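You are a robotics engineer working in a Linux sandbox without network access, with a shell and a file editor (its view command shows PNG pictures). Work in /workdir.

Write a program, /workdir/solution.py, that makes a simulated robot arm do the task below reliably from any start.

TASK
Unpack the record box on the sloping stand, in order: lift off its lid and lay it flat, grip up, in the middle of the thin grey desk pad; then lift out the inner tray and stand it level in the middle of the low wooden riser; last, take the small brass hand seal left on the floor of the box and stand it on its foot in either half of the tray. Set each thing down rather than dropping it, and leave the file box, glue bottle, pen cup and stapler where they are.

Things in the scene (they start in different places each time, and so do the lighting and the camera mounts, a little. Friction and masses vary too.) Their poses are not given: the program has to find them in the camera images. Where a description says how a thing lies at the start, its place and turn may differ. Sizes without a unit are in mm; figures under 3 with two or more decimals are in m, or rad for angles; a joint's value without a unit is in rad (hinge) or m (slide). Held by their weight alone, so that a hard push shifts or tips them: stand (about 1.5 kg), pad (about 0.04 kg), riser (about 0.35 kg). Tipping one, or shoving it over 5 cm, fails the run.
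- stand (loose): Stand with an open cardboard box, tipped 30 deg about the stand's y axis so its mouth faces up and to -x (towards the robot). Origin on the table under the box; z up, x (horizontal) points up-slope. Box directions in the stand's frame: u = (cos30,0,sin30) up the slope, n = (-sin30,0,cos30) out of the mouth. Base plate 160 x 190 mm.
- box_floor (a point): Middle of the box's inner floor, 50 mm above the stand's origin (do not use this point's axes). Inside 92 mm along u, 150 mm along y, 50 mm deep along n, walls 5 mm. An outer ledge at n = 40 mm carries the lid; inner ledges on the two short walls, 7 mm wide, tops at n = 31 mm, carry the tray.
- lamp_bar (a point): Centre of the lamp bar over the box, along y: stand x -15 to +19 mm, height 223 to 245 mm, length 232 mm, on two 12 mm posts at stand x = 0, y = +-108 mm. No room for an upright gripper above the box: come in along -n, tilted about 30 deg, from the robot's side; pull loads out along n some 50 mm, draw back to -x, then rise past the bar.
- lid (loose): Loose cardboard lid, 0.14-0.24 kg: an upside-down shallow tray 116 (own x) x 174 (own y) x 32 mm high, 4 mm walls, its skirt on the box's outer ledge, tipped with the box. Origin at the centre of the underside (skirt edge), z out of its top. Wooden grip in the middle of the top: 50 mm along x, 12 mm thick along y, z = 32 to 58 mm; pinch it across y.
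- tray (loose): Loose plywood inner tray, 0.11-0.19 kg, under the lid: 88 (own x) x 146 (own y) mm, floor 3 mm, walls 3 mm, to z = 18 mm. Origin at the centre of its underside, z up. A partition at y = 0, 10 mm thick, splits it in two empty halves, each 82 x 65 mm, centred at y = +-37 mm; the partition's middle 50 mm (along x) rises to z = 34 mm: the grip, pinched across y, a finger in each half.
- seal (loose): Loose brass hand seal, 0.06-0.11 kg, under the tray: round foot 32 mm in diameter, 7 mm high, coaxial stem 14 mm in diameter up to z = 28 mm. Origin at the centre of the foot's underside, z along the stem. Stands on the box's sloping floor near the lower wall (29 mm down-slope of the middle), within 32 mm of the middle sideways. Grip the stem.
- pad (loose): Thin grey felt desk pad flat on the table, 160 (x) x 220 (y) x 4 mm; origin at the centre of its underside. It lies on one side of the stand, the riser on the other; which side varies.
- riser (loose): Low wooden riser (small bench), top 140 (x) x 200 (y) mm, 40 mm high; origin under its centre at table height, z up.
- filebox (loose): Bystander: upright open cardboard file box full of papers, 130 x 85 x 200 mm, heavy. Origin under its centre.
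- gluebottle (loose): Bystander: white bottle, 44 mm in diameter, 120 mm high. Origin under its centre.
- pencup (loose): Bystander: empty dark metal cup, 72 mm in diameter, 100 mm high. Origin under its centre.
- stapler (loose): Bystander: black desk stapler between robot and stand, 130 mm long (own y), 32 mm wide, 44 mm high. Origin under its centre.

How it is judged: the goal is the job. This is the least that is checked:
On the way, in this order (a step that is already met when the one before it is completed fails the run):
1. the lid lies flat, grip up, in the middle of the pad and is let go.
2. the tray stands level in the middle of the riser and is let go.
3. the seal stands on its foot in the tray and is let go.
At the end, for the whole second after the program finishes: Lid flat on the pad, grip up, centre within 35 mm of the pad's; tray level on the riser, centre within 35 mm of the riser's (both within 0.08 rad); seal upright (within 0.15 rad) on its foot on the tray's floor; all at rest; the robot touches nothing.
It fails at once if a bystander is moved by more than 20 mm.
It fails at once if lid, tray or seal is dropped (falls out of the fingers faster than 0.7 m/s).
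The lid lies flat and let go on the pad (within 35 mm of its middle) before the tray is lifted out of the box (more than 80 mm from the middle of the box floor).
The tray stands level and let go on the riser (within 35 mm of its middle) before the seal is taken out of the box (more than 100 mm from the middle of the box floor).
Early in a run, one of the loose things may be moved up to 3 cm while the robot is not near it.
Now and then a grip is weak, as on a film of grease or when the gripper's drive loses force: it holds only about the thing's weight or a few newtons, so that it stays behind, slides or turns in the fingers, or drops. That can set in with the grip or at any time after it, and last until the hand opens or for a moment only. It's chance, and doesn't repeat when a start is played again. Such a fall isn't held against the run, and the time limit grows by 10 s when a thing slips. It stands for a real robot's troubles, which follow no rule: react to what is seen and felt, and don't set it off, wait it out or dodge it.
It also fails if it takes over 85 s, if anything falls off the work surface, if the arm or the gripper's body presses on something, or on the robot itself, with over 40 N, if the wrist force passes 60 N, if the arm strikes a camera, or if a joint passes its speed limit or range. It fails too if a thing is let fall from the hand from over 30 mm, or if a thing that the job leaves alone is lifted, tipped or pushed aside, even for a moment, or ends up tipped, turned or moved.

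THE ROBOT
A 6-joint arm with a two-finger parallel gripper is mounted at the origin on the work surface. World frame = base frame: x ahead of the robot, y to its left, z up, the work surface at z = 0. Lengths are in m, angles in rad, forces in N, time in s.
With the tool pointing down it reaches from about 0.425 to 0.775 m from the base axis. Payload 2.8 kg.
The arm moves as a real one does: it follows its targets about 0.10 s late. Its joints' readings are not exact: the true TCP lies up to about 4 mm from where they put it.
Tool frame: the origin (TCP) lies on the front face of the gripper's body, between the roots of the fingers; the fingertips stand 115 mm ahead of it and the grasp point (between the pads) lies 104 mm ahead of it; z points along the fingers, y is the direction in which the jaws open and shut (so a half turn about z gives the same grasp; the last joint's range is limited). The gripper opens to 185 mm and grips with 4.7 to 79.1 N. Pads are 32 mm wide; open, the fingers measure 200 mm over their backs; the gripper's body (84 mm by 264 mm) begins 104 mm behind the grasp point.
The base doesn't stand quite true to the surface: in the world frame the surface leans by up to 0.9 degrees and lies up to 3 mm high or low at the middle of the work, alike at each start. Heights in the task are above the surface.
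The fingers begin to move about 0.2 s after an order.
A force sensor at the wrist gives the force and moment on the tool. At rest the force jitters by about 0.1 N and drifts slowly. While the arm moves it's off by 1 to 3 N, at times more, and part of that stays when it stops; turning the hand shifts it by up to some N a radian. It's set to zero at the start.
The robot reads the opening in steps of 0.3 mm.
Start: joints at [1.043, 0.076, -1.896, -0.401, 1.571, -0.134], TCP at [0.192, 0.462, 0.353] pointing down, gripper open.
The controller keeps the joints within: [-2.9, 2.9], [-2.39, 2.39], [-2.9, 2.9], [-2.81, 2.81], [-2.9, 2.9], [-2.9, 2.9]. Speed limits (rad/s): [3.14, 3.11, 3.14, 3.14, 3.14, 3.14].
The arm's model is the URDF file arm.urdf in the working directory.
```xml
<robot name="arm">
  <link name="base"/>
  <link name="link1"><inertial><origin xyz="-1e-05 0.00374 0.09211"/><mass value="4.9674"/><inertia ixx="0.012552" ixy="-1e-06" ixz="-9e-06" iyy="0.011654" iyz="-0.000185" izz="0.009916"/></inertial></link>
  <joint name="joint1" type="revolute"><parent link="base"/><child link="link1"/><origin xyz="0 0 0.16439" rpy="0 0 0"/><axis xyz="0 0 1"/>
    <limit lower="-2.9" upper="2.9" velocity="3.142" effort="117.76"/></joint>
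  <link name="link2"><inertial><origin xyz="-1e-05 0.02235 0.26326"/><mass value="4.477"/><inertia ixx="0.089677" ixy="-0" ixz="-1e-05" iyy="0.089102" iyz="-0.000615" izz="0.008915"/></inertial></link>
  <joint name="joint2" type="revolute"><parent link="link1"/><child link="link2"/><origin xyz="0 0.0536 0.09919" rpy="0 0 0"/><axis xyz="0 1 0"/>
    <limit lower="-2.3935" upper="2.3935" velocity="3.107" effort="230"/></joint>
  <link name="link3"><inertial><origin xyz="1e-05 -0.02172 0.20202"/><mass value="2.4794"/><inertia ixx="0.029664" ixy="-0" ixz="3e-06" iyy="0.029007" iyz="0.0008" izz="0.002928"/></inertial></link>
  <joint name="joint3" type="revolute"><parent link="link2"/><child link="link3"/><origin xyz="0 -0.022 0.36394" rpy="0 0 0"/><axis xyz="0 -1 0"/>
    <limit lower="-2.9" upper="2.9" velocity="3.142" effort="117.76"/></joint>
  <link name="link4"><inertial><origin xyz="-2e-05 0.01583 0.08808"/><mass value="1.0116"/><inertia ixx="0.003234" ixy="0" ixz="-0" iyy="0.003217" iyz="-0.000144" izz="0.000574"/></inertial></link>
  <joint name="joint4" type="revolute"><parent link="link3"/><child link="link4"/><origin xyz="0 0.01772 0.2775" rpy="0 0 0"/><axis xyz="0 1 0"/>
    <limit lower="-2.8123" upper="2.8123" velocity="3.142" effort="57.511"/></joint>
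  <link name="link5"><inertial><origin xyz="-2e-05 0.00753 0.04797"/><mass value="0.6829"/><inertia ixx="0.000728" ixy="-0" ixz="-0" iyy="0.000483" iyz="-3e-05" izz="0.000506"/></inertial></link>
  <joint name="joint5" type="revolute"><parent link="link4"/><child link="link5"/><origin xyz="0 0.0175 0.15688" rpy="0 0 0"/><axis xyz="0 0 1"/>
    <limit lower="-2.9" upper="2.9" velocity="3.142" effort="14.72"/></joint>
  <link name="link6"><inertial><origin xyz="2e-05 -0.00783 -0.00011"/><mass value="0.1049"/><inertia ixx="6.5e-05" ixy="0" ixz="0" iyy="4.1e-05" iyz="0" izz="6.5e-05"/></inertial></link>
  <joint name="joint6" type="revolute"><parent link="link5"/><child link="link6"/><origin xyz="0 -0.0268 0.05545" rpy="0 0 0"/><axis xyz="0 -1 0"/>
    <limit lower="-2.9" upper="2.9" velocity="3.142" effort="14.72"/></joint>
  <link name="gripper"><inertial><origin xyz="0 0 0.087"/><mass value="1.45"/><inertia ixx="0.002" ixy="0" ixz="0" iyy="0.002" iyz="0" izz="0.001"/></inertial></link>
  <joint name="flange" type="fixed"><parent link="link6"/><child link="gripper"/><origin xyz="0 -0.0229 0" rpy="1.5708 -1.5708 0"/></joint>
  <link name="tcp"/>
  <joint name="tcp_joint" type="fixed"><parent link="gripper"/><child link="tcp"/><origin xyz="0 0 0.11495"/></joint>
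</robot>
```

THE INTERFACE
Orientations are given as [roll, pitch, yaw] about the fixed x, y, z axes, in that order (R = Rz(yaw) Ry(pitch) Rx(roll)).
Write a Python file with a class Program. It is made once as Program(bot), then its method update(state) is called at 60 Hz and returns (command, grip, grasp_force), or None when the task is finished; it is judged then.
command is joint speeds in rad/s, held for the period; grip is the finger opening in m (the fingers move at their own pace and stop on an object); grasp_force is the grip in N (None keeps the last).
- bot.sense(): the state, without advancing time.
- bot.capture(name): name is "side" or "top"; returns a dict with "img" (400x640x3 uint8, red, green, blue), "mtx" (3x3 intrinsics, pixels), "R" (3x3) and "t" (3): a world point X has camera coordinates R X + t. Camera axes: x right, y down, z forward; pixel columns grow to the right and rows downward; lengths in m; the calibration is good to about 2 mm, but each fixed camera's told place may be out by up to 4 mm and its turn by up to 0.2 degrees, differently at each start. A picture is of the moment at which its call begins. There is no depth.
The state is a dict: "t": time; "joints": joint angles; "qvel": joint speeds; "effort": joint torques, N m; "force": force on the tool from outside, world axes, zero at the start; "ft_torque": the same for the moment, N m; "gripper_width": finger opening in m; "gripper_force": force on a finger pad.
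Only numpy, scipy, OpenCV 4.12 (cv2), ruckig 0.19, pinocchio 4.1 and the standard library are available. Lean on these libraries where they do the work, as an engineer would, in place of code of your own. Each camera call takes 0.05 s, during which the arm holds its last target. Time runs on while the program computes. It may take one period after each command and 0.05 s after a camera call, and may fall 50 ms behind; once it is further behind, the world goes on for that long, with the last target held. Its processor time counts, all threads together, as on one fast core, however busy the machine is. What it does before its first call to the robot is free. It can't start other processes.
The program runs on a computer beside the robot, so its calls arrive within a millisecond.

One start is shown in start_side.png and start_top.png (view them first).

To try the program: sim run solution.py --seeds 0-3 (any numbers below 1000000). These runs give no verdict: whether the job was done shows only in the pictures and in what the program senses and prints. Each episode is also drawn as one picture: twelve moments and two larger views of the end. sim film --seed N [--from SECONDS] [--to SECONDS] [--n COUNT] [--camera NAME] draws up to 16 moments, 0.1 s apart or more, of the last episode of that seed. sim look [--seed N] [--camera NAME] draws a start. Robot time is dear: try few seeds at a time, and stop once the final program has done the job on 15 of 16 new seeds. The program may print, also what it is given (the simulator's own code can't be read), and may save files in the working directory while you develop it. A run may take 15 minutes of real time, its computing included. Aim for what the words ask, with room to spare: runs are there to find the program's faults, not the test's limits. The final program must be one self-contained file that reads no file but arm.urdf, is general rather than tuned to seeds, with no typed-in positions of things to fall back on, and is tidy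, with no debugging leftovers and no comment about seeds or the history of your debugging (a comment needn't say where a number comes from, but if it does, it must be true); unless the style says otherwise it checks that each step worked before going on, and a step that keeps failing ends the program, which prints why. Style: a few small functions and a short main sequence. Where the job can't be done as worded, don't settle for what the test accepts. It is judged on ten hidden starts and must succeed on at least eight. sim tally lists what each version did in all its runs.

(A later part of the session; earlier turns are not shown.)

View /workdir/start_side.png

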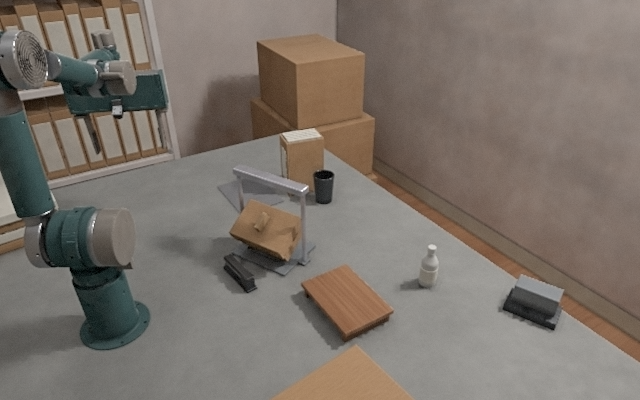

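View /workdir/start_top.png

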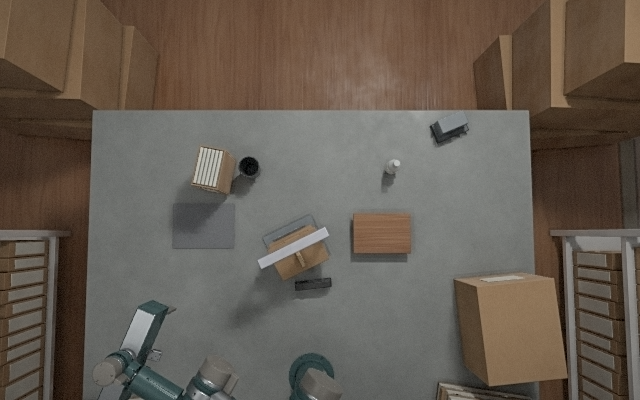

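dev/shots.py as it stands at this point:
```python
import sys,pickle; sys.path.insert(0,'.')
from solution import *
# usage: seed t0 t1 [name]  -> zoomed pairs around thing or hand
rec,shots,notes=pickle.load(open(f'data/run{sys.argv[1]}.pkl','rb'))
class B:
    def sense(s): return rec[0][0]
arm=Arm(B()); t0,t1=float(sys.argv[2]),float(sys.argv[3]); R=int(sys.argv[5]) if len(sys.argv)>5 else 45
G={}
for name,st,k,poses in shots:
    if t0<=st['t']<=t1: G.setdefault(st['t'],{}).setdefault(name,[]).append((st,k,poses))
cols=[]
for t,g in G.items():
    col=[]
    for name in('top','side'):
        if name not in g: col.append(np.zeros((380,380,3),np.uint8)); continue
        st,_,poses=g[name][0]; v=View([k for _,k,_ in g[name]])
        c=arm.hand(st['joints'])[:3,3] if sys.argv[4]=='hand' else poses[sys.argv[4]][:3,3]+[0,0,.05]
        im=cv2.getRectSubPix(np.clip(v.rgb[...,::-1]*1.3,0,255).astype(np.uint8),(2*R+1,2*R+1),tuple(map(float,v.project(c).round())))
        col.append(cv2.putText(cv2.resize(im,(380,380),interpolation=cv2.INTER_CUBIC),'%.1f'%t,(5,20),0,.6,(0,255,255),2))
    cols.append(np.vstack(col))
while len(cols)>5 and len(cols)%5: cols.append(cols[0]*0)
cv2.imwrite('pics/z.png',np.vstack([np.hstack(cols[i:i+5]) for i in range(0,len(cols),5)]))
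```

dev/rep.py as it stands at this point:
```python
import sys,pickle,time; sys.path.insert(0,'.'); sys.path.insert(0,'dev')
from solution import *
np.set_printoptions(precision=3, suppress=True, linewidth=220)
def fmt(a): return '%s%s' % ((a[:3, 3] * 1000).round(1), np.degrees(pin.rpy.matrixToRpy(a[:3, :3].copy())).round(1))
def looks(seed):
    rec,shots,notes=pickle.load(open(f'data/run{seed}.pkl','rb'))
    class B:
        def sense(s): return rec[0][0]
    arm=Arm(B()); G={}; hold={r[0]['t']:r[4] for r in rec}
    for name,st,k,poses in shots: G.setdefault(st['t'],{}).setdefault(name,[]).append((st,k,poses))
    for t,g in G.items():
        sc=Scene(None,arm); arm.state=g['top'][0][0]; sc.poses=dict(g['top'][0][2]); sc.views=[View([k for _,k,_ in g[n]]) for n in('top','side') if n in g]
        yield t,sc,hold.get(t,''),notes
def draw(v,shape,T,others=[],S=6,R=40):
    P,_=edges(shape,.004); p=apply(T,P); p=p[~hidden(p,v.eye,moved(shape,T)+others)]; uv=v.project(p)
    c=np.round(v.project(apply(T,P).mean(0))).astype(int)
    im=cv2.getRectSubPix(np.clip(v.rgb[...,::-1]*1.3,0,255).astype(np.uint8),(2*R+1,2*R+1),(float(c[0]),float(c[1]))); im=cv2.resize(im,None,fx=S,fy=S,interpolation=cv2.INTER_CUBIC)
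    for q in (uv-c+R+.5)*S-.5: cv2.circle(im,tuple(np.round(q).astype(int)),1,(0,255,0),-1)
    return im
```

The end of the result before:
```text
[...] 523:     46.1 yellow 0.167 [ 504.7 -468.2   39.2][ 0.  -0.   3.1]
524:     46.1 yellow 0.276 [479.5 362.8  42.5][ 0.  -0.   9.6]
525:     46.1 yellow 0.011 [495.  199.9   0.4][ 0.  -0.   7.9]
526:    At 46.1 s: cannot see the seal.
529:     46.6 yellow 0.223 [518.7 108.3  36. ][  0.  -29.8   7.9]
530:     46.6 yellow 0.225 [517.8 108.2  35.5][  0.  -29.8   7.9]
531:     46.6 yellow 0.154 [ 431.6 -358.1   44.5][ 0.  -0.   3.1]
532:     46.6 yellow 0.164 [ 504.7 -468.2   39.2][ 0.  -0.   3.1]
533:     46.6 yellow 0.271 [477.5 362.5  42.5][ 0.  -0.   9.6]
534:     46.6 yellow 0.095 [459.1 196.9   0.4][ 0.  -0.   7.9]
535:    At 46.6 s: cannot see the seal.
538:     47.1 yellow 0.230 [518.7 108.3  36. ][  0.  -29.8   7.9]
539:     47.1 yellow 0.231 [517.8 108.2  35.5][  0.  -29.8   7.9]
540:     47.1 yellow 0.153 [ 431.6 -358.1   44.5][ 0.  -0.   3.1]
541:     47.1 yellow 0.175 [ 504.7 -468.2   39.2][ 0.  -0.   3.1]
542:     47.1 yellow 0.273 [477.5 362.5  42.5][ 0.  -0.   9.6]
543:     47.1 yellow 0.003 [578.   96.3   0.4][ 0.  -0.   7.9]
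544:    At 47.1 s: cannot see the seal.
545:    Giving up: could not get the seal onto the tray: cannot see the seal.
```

```bash
cd /workdir && sed -n 330,602p solution.py
```

```bash
cd /workdir && python3 dev/shots.py 34 44 45.2 stand 30
```

View /workdir/pics/z.png

```text
        self.bot, self.arm, self.views, self.poses, self.colours = bot, arm, [], {}, {}

    def look(self, frames=2):
        self.views = [View([self.bot.capture(name) for _ in range(frames)]) for name in ('top', 'side')]

    def shape(self, *without):
        return [part for name, T in self.poses.items() if name not in without for part in moved(SHAPES[name], T)]

    def seat(self, load):
        return self.poses['stand'] @ load.seat

    def in_box(self, load):
        """Whether a load sits in the box the way it was packed."""
        offset = inv(self.seat(load)) @ self.poses[load.name]
        room = (0.07, 0.07, 0.001) if load is SEAL else 0.001
        return bool(np.all(abs(offset[:3, 3]) < room) and lean(offset) < 0.01)

    def in_place(self, load):
        offset = inv(self.poses[load.target]) @ self.poses[load.name]
        x, y, z = offset[:3, 3]
        central = abs(x) < 0.03 and 0.014 < abs(y) < 0.06 if load is SEAL else np.hypot(x, y) < 0.018
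        return central and abs(z - load.level) < 0.014 and lean(offset) < 0.06

    def best_fit(self, name, guesses, spread=STANDING, closed=False):
        shape, parts = (CLOSED_BOX, ['stand', 'lid', 'tray', 'seal']) if closed else (SHAPES[name], [name, 'seal'])
        views, contrast = (self.views[:1], 0.02) if name == 'pad' else (self.views, 0.05)   # faint from the side
        screens = self.shape(*parts) + self.arm.shape()
        return best_first(fit(views, shape, T, spread, screens, contrast) for T in guesses)[0]

    def survey(self):
        """Find the furniture anywhere within the arm's reach."""
        top = self.views[0]
        for name, warmth in WARMTH.items():
            shape, tiles, radius, turn = SHAPES[name], product([0.6], (-0.3, 0.3)), 100, 40
            if name == 'stand':     # tall enough to look different from place to place: smaller tiles
                shape, tiles, radius, turn = CLOSED_BOX, product((0.5, 0.66), (-0.16, 0, 0.16)), 32, 60
            guesses = [pose((*tile, 0), yaw) for tile in tiles for yaw in rad(np.arange(-turn, turn + 1, 4))]
            found = search(top, shape, guesses, radius, warmth)
            guesses = [T for match, T in found[:4] if match >= 0.8 * found[0][0]]
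            score, self.poses[name] = self.best_fit(name, guesses, closed=name == 'stand')
            if score < 0.3:
                raise Trouble(f'cannot find the {name}')
            top.erase(moved(shape, self.poses[name]))
        self.poses.update({load.name: self.seat(load) for load in LOADS})

    def track(self, name):
        """Follow a piece of furniture that may have been nudged; tells whether it has been."""
        old, packed = self.poses[name], [load for load in LOADS if name == 'stand' and self.in_box(load)]
        closed = LID in packed
        guesses = [old @ pose(yaw=yaw) for yaw in rad([-10, -5, 0, 5, 10])]
        found = search(self.views[0], CLOSED_BOX if closed else SHAPES[name], guesses, 13, WARMTH[name])
        score, T = self.best_fit(name, [old] + [T for _, T in found[:2]], closed=closed)
        change = inv(old) @ T
        shift, turn = SCATTER['closed box' if closed else name]
        if score < 0.4 or (norm(change[:2, 3]) < shift and abs(heading(change)) < turn):
            return False
        motion = old @ pose((*change[:2, 3], 0), heading(change)) @ inv(old)
        for thing in [name] + [load.name for load in packed]:
            self.poses[thing] = motion @ self.poses[thing]
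        return True

    def confirm(self, load):
        """Whether the lid or tray is still packed, or is seen where it was set down."""
        known = self.poses[load.name]
        if self.in_box(load):
            self.colours[load.name] = self.colour(load, known)
            return True
        score, T = self.best_fit(load.name, [known])
        if score < 0.47 or not alike(known, T, 0.015, 0.1):
            return False
        if not alike(known, T, 0.008, 0.05):
            self.poses[load.name] = T
        return True

    def confirm_seal(self):
        """Whether the seal is seen along the box's lower wall, or where it was set down."""
        area = (self.seat(SEAL), 0.001, 0.036) if self.in_box(SEAL) else (self.poses['seal'], 0.01, 0.01)
        score, T = self.yellowest(*area)
        if score > 0.25:
            self.poses['seal'] = T
        return score > 0.25

    def colour(self, load, T):
        """The colour that the top camera sees on the broad face of a lid or tray at T; grey if hidden."""
        top, grid = self.views[0], np.mgrid[-0.035:0.036:0.007, -0.06:0.061:0.008, 0:1].T.reshape(-1, 3)
        points = apply(T, grid + (load.floor + 0.008) * UP)
        points = points[~hidden(points, top.eye, self.shape(load.name, 'seal') + self.arm.shape())]
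        if len(points) < len(grid) / 4:
            return np.zeros(2)
        return np.median(sample(top.img, top.project(points)[None])[0], axis=0)[1:]

    def settled(self, T):
        """A level pose seen from above, moved along the line of sight onto the surface beneath it."""
        top, z = self.views[0], self.poses['stand'][2, 3]
        for frame, half in self.shape('stand', 'filebox', 'lid', 'tray', 'seal'):
            if np.all(abs(apply(inv(frame), T[:3, 3])[:2]) < half[:2]):
                z = frame[2, 3] + half[2]
        return pose(top.unproject(top.project(T[:3, 3]), z), heading(T))

    def find_fallen(self, load):
        """Find the lid or tray near where it was lost: back in the box, lying flat, or askew."""
        name, shape, last, seat = load.name, SHAPES[load.name], self.poses[load.name], self.seat(load)
        turns = product(rad(np.arange(-80, 91, 10)), rad([-20, 0, 15, 30, 45, 60]), rad([-20, 0, 20]))
        guesses = [pose((*last[:2, 3], 0.03), heading(last) + yaw, tilt, roll) for yaw, tilt, roll in turns]
        self.views[0].prefer(self.colours[name])
        found = search(self.views[0], shape, guesses, 50, 0.6)
        fits = [self.best_fit(name, [T], TUMBLED) for _, T in search_height(*self.views, shape, found[:30])[:8]]
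        # A free fit always scores a little higher, so the likelier poses get a head start.
        score, T = self.best_fit(name, [self.settled(T) for _, T in found if lean(T) < 0.01][:2])
        fits.append((score + 0.04, T))
        score, T = self.best_fit(name, [seat])
        fits.append(((score + 0.08) * alike(seat, T, 0.01, 0.1), seat))
        score, T = best_first((score - 1.5 * max(norm(self.colour(load, T) - self.colours[name]) - 0.06, 0), T)
                              for score, T in fits)[0]
        if score < (0.66 if load is LID else 0.55):     # the tray's thin walls never score as high
            raise Trouble(f'cannot see the {name} lying grip up')
        self.poses[name] = T

    def yellowest(self, frame, half_x, half_y):
        """The likeliest place for the seal on a rectangular surface: (score, pose)."""
        grid = np.mgrid[-half_x:half_x + 1e-4:0.002, -half_y:half_y:0.002, 0:1].T[0]
        middles = apply(frame, grid + 0.012 * UP)
        yellow = np.array([sample(view.brass, view.project(middles)).ravel() for view in self.views])
        likely = np.argsort(-yellow[0])[:1500]
        screens, (top, side) = self.shape('seal') + self.arm.shape(), yellow[:, likely]
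        top_hidden, side_hidden = (hidden(middles.reshape(-1, 3)[likely], view.eye, screens) for view in self.views)
        scores = top * ~top_hidden + np.where(side_hidden, 0.3 * top * ~top_hidden, 0.7 * side)
        return scores.max(), frame @ pose(grid.reshape(-1, 3)[likely[scores.argmax()]])

    def find_seal(self):
        """Look for the seal on every surface it could stand on, the likelier ones first."""
        stand, tray, riser, lid, seal = (self.poses[name] for name in ('stand', 'tray', 'riser', 'lid', 'seal'))
        best = (0, None)
        for surface in ((stand @ BOX, 0.030, 0.056), (shifted(tray, 0.003 * UP), 0.027, 0.056),
                        (shifted(riser, 0.040 * UP), 0.07, 0.1), (shifted(lid, 0.032 * UP), 0.058, 0.087),
                        (pose((*seal[:2, 3], stand[2, 3]), heading(stand)), 0.2, 0.2)):
            found = self.yellowest(*surface)
            if found[0] > 1.3 * best[0]:
                best = found
        if best[0] < 0.35:
            raise Trouble('cannot see the seal')
        self.poses['seal'] = best[1]


# ---------------------------------------------------------------- the arm

class Arm:
    """Kinematics and motions. A motion is a generator that sets the targets once per period."""
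    TCP = pose((0, 0, 0.115), roll=np.pi)                   # in the hand frame
    LOW = np.array([-2.8, -2.3, -2.84, -2.33, 0.5, -2.8])   # joints 3 and 4: short of folding onto itself
    HIGH = np.array([2.8, 2.3, -0.25, 2.3, 2.64, 2.8])
    LINKS = {2: block(55, (-60, 80), (-60, 420)), 3: block(50, (-70, 50), (-50, 320)),
             4: block(45, (-40, 60), (-45, 255))}

    def __init__(self, bot):
        self.model = pin.buildModelFromUrdf('arm.urdf')
        self.data, self.tcp = self.model.createData(), self.model.getFrameId('tcp')
        self.state = bot.sense()
        self.q, self.opening, self.force = np.array(self.state['joints']), OPENING, GENTLE
        self.load, self.in_hand = None, np.eye(4)           # what is held, and its pose in the hand frame
        self.weak_time = 0.0                                # how long the grip on it has been weak, in all

    def sense(self, state):
        self.state = state
        self.weak_time = self.weak_time + DT * self.weak() if self.load else 0.0

    def weak(self):
        return self.state['gripper_force'] < 0.8 * self.force

    def failing(self):
        return self.weak() and self.weak_time > 0.25

    def dropped(self):
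        return self.load is not None and self.state['gripper_width'] < self.load.thickness - 0.004

    def hand(self, q=None):
        """The hand's pose: as measured, or at the given joint angles."""
        pin.framesForwardKinematics(self.model, self.data, np.array(self.state['joints']) if q is None else q)
        return self.data.oMf[self.tcp].homogeneous @ inv(self.TCP)

    def shape(self):
        """Blocks round the hand and the links, to tell what they hide from the cameras."""
        parts = moved(BODY + [block(18, 500 * self.state['gripper_width'] + 10, (0, 115))], self.hand())
        return parts + [(self.data.oMi[i].homogeneous @ frame, half) for i, (frame, half) in self.LINKS.items()]

    def solve(self, T, q, room=0.0):
        """Joint angles near q, at least `room` inside the limits, that put the hand at T; or None."""
        goal = pin.SE3(T @ self.TCP)
        for _ in range(40):
            J = pin.computeFrameJacobian(self.model, self.data, q, self.tcp)
            pin.framesForwardKinematics(self.model, self.data, q)
            error = pin.log6(self.data.oMf[self.tcp].actInv(goal)).vector
            if norm(error) < 1e-5:
                return q if np.all((q > self.LOW + room) & (q < self.HIGH - room)) else None
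            step = np.linalg.solve(J.T @ J + 1e-6 * np.eye(6), J.T @ error)
            q = q + step * min(1, 0.3 / abs(step).max())
        return None

    def solve_path(self, poses, q, room=0.0):
        path = []
        for T in poses:
            q = self.solve(T, q, room)
            if q is None:
                return None
            path.append(q)
        return np.array(path)

    def reaches(self, poses):
        """Whether the hand can pass through the poses with something to spare."""
        elbow_up = np.array([np.arctan2(poses[0][1, 3], poses[0][0, 3]), 0.4, -2, -0.8, np.pi / 2, 0])
        return self.solve_path(poses, elbow_up, room=0.06) is not None

    def wait(self, seconds):
        for _ in range(round(seconds / DT)):
            yield

    def mean_force(self, seconds):
        forces = []
        for _ in self.wait(seconds):
            yield
            forces.append(self.state['force'])
        return np.mean(forces, axis=0)

    def brake(self, step):
        for share in np.linspace(1, 0, 9)[1:]:
            self.q = self.q + share * step
            yield

    def check_load(self):
        if self.dropped():
            raise Trouble(f'the {self.load.name} slipped out of the fingers')

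    def follow(self, poses, speed, until=lambda: False):
        """Move through closely spaced poses at the speed(s) given, with smoothed corners and ends."""
        path = self.solve_path(poses, self.q)
        if path is None:
            raise Trouble('the way is out of reach')
        lengths = np.diff(distances([T[:3, 3] for T in poses]))
        times = np.r_[0, np.cumsum(np.maximum(lengths / speed, abs(np.diff(path, axis=0)).max(1) / 1.5) + 1e-6)]
        ticks, window = np.arange(-10 * DT, times[-1] + 11 * DT, DT), np.hanning(23)
        dense = np.transpose([np.interp(ticks, times, angles) for angles in path.T])
        zero = self.state['force']
        for q in convolve1d(dense, window / window.sum(), axis=0, mode='nearest'):
            step, self.q = q - self.q, q
            yield
            if norm(self.state['force'] - zero) > 15:
                yield from self.brake(-step)
                raise Trouble('the hand ran into something')
            if self.dropped() or until():
                yield from self.brake(step)
                break
        self.check_load()

    def move(self, goal, speed, until=lambda: False):
        yield from self.follow(line(self.hand(self.q), goal), speed, until)

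    def nudge(self, shift):
        q = self.solve(shifted(self.hand(self.q), shift), self.q)
        if q is None:
            raise Trouble('the way is out of reach')
        self.q = q

    def touch(self, direction, distance, back_off, firmness=2.5, speed=0.01):
        """Creep until something resists, then back off; returns the hand's pose at the contact."""
        yield from self.wait(0.12)
        zero, push = (yield from self.mean_force(0.08)), 0
        for _ in self.wait(distance / speed):
            self.nudge(direction * speed * DT)
            yield
            self.check_load()
            push = (push + (zero - self.state['force']) @ direction) / 2
            if push > firmness:
                contact = self.hand()
```

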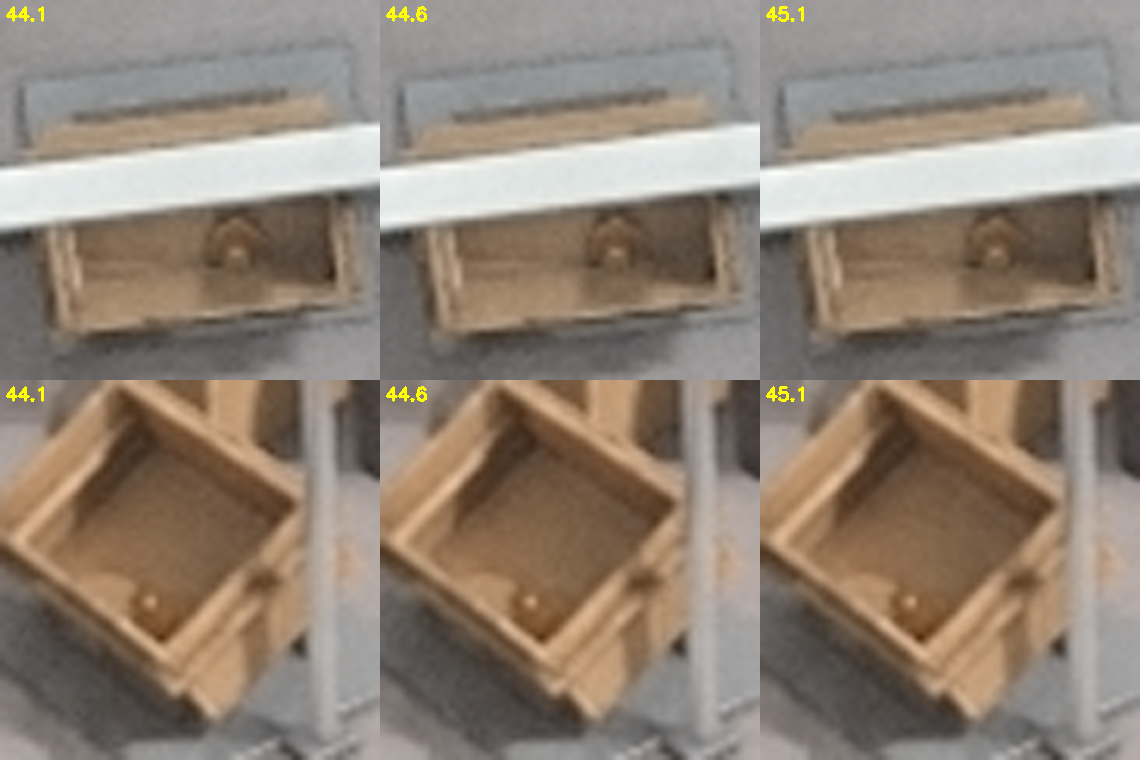

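```bash
cd /workdir && ls data/run*.pkl | wc -l && cat > dev/t20.py <<'E'
from rep import *
import glob,re
seeds=sorted(int(re.findall(r'\d+',f)[0]) for f in glob.glob('data/run*.pkl'))
out=[];tiles=[]
for seed in seeds:
    try: L=list(looks(seed))
    except Exception as e: print(seed,e); continue
    got=set()
    for t,sc,hold,notes in L:
        if len(sc.views)<2 or 'seal' not in sc.poses or hold: continue
        if not alike(sc.arm.hand(),VANTAGE,.02,.1): continue
        if sc.in_box(TRAY) or not sc.in_place(TRAY): continue
        kind='box' if sc.in_box(SEAL) else 'tray' if sc.in_place(SEAL) else None
        if kind is None or kind in got: continue
        got.add(kind)
        out.append((seed,kind,t,sc.views,sc.poses,sc.arm.state))
pickle.dump(out,open('data/seal_looks.pkl','wb')); print(len(out),[(o[0],o[1]) for o in out])
E
python3 dev/t20.py
```

```text
35
50 [(1, 'box'), (1, 'tray'), (7, 'box'), (7, 'tray'), (8, 'box'), (8, 'tray'), (9, 'box'), (9, 'tray'), (10, 'box'), (10, 'tray'), (11, 'box'), (11, 'tray'), (12, 'box'), (12, 'tray'), (13, 'box'), (13, 'tray'), (16, 'box'), (16, 'tray'), (17, 'box'), (17, 'tray'), (18, 'box'), (18, 'tray'), (19, 'box'), (19, 'tray'), (20, 'box'), (20, 'tray'), (21, 'box'), (21, 'tray'), (22, 'box'), (22, 'tray'), (24, 'box'), (24, 'tray'), (25, 'box'), (25, 'tray'), (26, 'box'), (26, 'tray'), (27, 'box'), (28, 'box'), (29, 'box'), (29, 'tray'), (30, 'box'), (30, 'tray'), (32, 'box'), (32, 'tray'), (33, 'box'), (34, 'box'), (38, 'box'), (38, 'tray'), (47, 'box'), (47, 'tray')]
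```

```bash
cd /workdir && cat > dev/t21.py <<'E'
from rep import *
D=pickle.load(open('data/seal_looks.pkl','rb'))
class B:
    def sense(s): return D[0][5]
arm=Arm(B())
def mk(kind):
    def f(v):
        s=cv2.GaussianBlur(v.rgb,(0,0),1.5)
        if kind=='old': y=cv2.transform(cv2.log(s+10)+s/100,np.float32([[-1,3,-2]]))
        if kind=='log': y=cv2.transform(cv2.log(s+10),np.float32([[-1,3,-2]]))*2
        if kind=='log0': y=cv2.transform(cv2.log(s+2),np.float32([[-1,3,-2]]))*2
        if kind=='gb': y=cv2.transform(cv2.log(s+5),np.float32([[0,2,-2]]))*2
        if kind=='gb2': y=cv2.transform(cv2.log(s+5),np.float32([[-.5,2.5,-2]]))*2
        if kind=='mix': y=cv2.transform(cv2.log(s+5)+s/150,np.float32([[0,2,-2]]))*1.3
        return y-cv2.GaussianBlur(y,(0,0),5)
    return f
kinds=['old','log0','gb','gb2','mix']
R={k:[] for k in kinds}
for seed,where,t,views,poses,st in D:
    arm.state=st; row=''
    for k in kinds:
        sc=Scene(None,arm); sc.views=views; sc.poses=dict(poses)
        for v in views: v.__dict__['brass']=mk(k)(v)
        if where=='box':
            s,T=sc.yellowest(sc.seat(SEAL),.001,.036); y=apply(inv(sc.seat(SEAL)),T[:3,3])[1]
            o=max([sc.yellowest(sc.seat(SEAL)@pose((0,yy,0)),.001,.001)[0] for yy in np.arange(-.036,.036,.003) if abs(yy-y)>.018])
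            e=sc.yellowest(shifted(poses['tray'],.003*UP),.027,.056)[0]
        else:
            s,T=sc.yellowest(poses['seal'],.01,.01); y=norm((T-poses['seal'])[:3,3])
            o=sc.yellowest(sc.seat(SEAL),.001,.036)[0]; e=sc.yellowest(poses['stand']@BOX,.03,.056)[0]
        row+=' | %.2f %5.0f %5.2f %5.2f'%(s,y*1000,o,e); R[k].append((where,s,o,e))
    print('%2d %-4s'%(seed,where),row)
for k in kinds:
    for w in('box','tray'):
        a=np.array([r[1:] for r in R[k] if r[0]==w]); print(k,w,'true min',np.sort(a[:,0])[:3],'other max',a[:,1].max().round(2),'empty max',a[:,2].max().round(2))
E
python3 dev/t21.py
```

```text
 1 box   | 0.61    18  0.11  0.37 | 0.97    16  0.07  0.46 | 1.14    16  0.13  0.54 | 1.03    16  0.09  0.49 | 1.00    16  0.22  0.43
 1 tray  | 0.46     3  0.09  0.18 | 0.88     4  0.07  0.19 | 1.06     2  0.14  0.37 | 0.93     2  0.11  0.27 | 0.85     2  0.23  0.32
 7 box   | 0.76    -6  0.40  0.10 | 1.38    -6  0.75  0.20 | 1.52    -6  0.88  0.24 | 1.40    -6  0.79  0.21 | 1.23    -6  0.71  0.16
 7 tray  | 0.98     2  0.13  0.21 | 1.66     4  0.27  0.46 | 1.80     4  0.35  0.56 | 1.68     4  0.30  0.48 | 1.48     4  0.27  0.45
 8 box   | 0.71   -18  0.21  0.21 | 0.97   -14  0.34  0.26 | 1.05   -14  0.38  0.27 | 0.98   -14  0.36  0.26 | 0.97   -18  0.33  0.23
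 8 tray  | 0.53     8  0.08  0.21 | 0.85     8  0.04  0.62 | 0.93     8  0.09  0.82 | 0.87     8  0.07  0.68 | 0.78     8  0.17  0.54
 9 box   | 0.66    24  0.17  0.30 | 0.80    26  0.50  0.40 | 0.82    26  0.56  0.51 | 0.80    26  0.52  0.44 | 0.84    26  0.44  0.28
 9 tray  | 0.54     7  0.06  0.16 | 0.67    10  0.02  0.34 | 0.74     6  0.02  0.48 | 0.69     6  0.02  0.40 | 0.73     4  0.08  0.34
10 box   | 0.68    14  0.25  0.17 | 0.63    12  0.41  0.11 | 0.66    12  0.46  0.13 | 0.64    12  0.43  0.12 | 0.85    14  0.38  0.11
10 tray  | 0.48     4  0.08  0.19 | 0.63     6  0.08  0.22 | 0.77     6  0.09  0.34 | 0.69     6  0.08  0.28 | 0.77     4  0.12  0.37
11 box   | 0.52   -14  0.21  0.14 | 0.81   -12  0.23  0.20 | 0.98   -12  0.30  0.24 | 0.87   -12  0.26  0.22 | 0.84   -14  0.30  0.15
11 tray  | 0.54     6  0.08  0.09 | 0.80     4  0.01  0.05 | 0.95     4  0.04  0.08 | 0.86     4  0.03  0.06 | 0.84     4  0.15  0.15
12 box   | 0.73    -8  0.45  0.34 | 1.24    -8  0.92  0.44 | 1.44    -8  1.10  0.57 | 1.30    -8  0.97  0.49 | 1.22    -8  0.84  0.28
12 tray  | 0.37     9  0.14  0.14 | 0.53     8  0.31  0.30 | 0.70     8  0.43  0.42 | 0.60     8  0.35  0.35 | 0.67     8  0.32  0.32
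13 box   | 0.52     0  0.15  0.18 | 0.60     0  0.15  0.39 | 0.61     0  0.18  0.48 | 0.60     0  0.16  0.42 | 0.66     0  0.18  0.30
13 tray  | 0.84     3  0.03  0.08 | 1.10     6  0.00  0.14 | 1.17     6  0.03  0.27 | 1.11     6  0.02  0.20 | 1.10     3  0.06  0.24
16 box   | 0.86    14  0.36  0.23 | 1.35    14  0.43  0.52 | 1.53    14  0.53  0.59 | 1.40    14  0.48  0.53 | 1.33    14  0.56  0.38
16 tray  | 0.45    10  0.19  0.25 | 0.69    10  0.16  0.65 | 0.80    10  0.23  0.84 | 0.72    10  0.19  0.71 | 0.71    10  0.32  0.58
17 box   | 0.70    32  0.19  0.19 | 1.09    30  0.25  0.29 | 1.29    30  0.31  0.30 | 1.16    30  0.27  0.28 | 1.16    30  0.30  0.22
17 tray  | 0.57     4  0.12  0.19 | 1.03     4  0.09  0.34 | 1.16     4  0.14  0.46 | 1.06     4  0.12  0.37 | 0.96     4  0.20  0.37
18 box   | 0.86    26  0.12  0.15 | 1.38    28  0.20  0.33 | 1.58    28  0.25  0.37 | 1.44    28  0.23  0.32 | 1.37    28  0.31  0.22
18 tray  | 0.78     6  0.12  0.16 | 1.15     3  0.08  0.12 | 1.28     3  0.13  0.20 | 1.18     3  0.11  0.16 | 1.14     4  0.21  0.29
19 box   | 0.61     6  0.26  0.25 | 1.01     6  0.37  0.34 | 1.15     6  0.44  0.40 | 1.05     6  0.39  0.35 | 0.99     6  0.41  0.16
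19 tray  | 0.69     6  0.08  0.16 | 0.92     7  0.07  0.27 | 1.05     7  0.10  0.39 | 0.97     7  0.08  0.32 | 1.03     6  0.13  0.32
20 box   | 0.66   -26  0.05  0.34 | 1.13   -26  0.02  0.47 | 1.31   -26  0.03  0.56 | 1.18   -26  0.03  0.48 | 1.09   -26  0.06  0.37
20 tray  | 0.45    11  0.05  0.14 | 0.95    12  0.01  0.16 | 1.10    12  0.01  0.27 | 0.99    12  0.01  0.21 | 0.83    12  0.07  0.28
21 box   | 0.53   -20  0.16  0.35 | 0.94   -20  0.16  0.45 | 1.07   -20  0.20  0.44 | 0.97   -20  0.18  0.43 | 0.90   -20  0.23  0.36
21 tray  | 0.42     6  0.06  0.12 | 0.64     6  0.04  0.30 | 0.75     6  0.08  0.40 | 0.68     6  0.06  0.32 | 0.68     4  0.10  0.32
22 box   | 0.69   -12  0.40  0.24 | 1.04   -12  0.64  0.37 | 1.26   -12  0.79  0.48 | 1.12   -12  0.69  0.41 | 1.15   -12  0.70  0.31
22 tray  | 0.67     8  0.14  0.27 | 0.85     9  0.34  0.76 | 0.99     9  0.53  1.04 | 0.90     9  0.42  0.85 | 0.97     8  0.40  0.72
24 box   | 0.59   -30  0.20  0.29 | 1.03   -30  0.13  0.52 | 1.18   -32  0.26  0.65 | 1.06   -32  0.25  0.56 | 0.95   -30  0.27  0.40
24 tray  | 0.69     6  0.14  0.18 | 0.98     9  0.13  0.53 | 1.07     9  0.21  0.74 | 1.00     9  0.17  0.59 | 0.97     6  0.27  0.46
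25 box   | 0.34    18  0.09  0.17 | 0.57    18  0.16  0.20 | 0.72    16  0.27  0.21 | 0.63    16  0.21  0.19 | 0.61    18  0.25  0.18
25 tray  | 0.65     9  0.06  0.15 | 0.86    12  0.10  0.21 | 0.96    12  0.19  0.34 | 0.89    12  0.14  0.27 | 0.90    10  0.16  0.33
26 box   | 0.81     2  0.30  0.11 | 1.17     2  0.29  0.21 | 1.34     2  0.36  0.23 | 1.23     2  0.32  0.21 | 1.23     2  0.44  0.15
26 tray  | 0.74     4  0.09  0.12 | 1.13     2  0.06  0.18 | 1.24     2  0.13  0.30 | 1.15     2  0.10  0.23 | 1.07     4  0.20  0.27
27 box   | 0.72    18  0.13  0.18 | 1.27    16  0.22  0.30 | 1.39    16  0.32  0.30 | 1.28    16  0.26  0.28 | 1.11    16  0.22  0.19
28 box   | 0.79   -26  0.32  0.29 | 1.79   -28  0.73  0.36 | 1.97   -28  0.87  0.36 | 1.78   -28  0.77  0.36 | 1.43   -28  0.71  0.34
29 box   | 0.68    26  0.33  0.25 | 1.36    30  1.06  0.32 | 1.55    30  1.26  0.40 | 1.39    30  1.10  0.34 | 1.21    28  0.90  0.21
29 tray  | 0.62     6  0.19  0.27 | 0.96    12  0.40  0.65 | 1.08    12  0.54  0.80 | 1.00    12  0.45  0.69 | 0.92     9  0.40  0.57
30 box   | 0.43    -8  0.12  0.28 | 0.69     2  0.26  0.20 | 0.76     2  0.29  0.22 | 0.70     2  0.27  0.18 | 0.60    -2  0.19  0.25
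30 tray  | 0.70    10  0.08  0.16 | 1.29    10  0.04  0.39 | 1.37    10  0.04  0.53 | 1.28    10  0.04  0.44 | 1.05    10  0.11  0.35
32 box   | 0.80    26  0.21  0.15 | 1.48    24  0.39  0.21 | 1.67    24  0.54  0.21 | 1.51    24  0.45  0.19 | 1.32    26  0.43  0.09
32 tray  | 0.58     3  0.22  0.24 | 1.04     2  0.36  0.46 | 1.18     2  0.50  0.65 | 1.07     2  0.42  0.54 | 0.92     2  0.43  0.51
33 box   | 0.81    -8  0.21  0.27 | 0.95    -8  0.12  0.30 | 1.07   -10  0.18  0.41 | 0.99   -10  0.18  0.34 | 1.12   -10  0.34  0.26
34 box   | 0.24   -20  0.13  0.16 | 0.49   -22  0.26  0.18 | 0.72   -22  0.38  0.24 | 0.59   -22  0.31  0.19 | 0.58   -22  0.33  0.11
38 box   | 0.51    12  0.20  0.24 | 1.00    14  0.68  0.39 | 1.16    14  0.82  0.39 | 1.03    14  0.71  0.38 | 0.92    14  0.56  0.21
38 tray  | 0.65     4  0.08  0.10 | 1.16     4  0.17  0.17 | 1.35     4  0.26  0.30 | 1.22     4  0.21  0.23 | 1.09     4  0.21  0.27
47 box   | 0.50    16  0.14  0.23 | 1.10    12  0.41  0.42 | 1.26    12  0.50  0.45 | 1.12    12  0.45  0.42 | 0.92    14  0.50  0.30
47 tray  | 0.80     6  0.16  0.32 | 1.64     6  0.33  0.69 | 1.84     6  0.43  0.85 | 1.68     6  0.37  0.74 | 1.39     6  0.33  0.65
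old box true min [0.236 0.341 0.426] other max 0.45 empty max 0.37
old tray true min [0.365 0.416 0.448] other max 0.22 empty max 0.32
log0 box true min [0.487 0.573 0.6  ] other max 1.06 empty max 0.52
log0 tray true min [0.528 0.627 0.638] other max 0.4 empty max 0.76
gb box true min [0.612 0.656 0.722] other max 1.26 empty max 0.65
gb tray true min [0.698 0.74  0.752] other max 0.54 empty max 1.04
gb2 box true min [0.587 0.596 0.628] other max 1.1 empty max 0.56
gb2 tray true min [0.602 0.679 0.686] other max 0.45 empty max 0.85
mix box true min [0.577 0.6   0.609] other max 0.9 empty max 0.43
mix tray true min [0.675 0.678 0.709] other max 0.43 empty max 0.72
```

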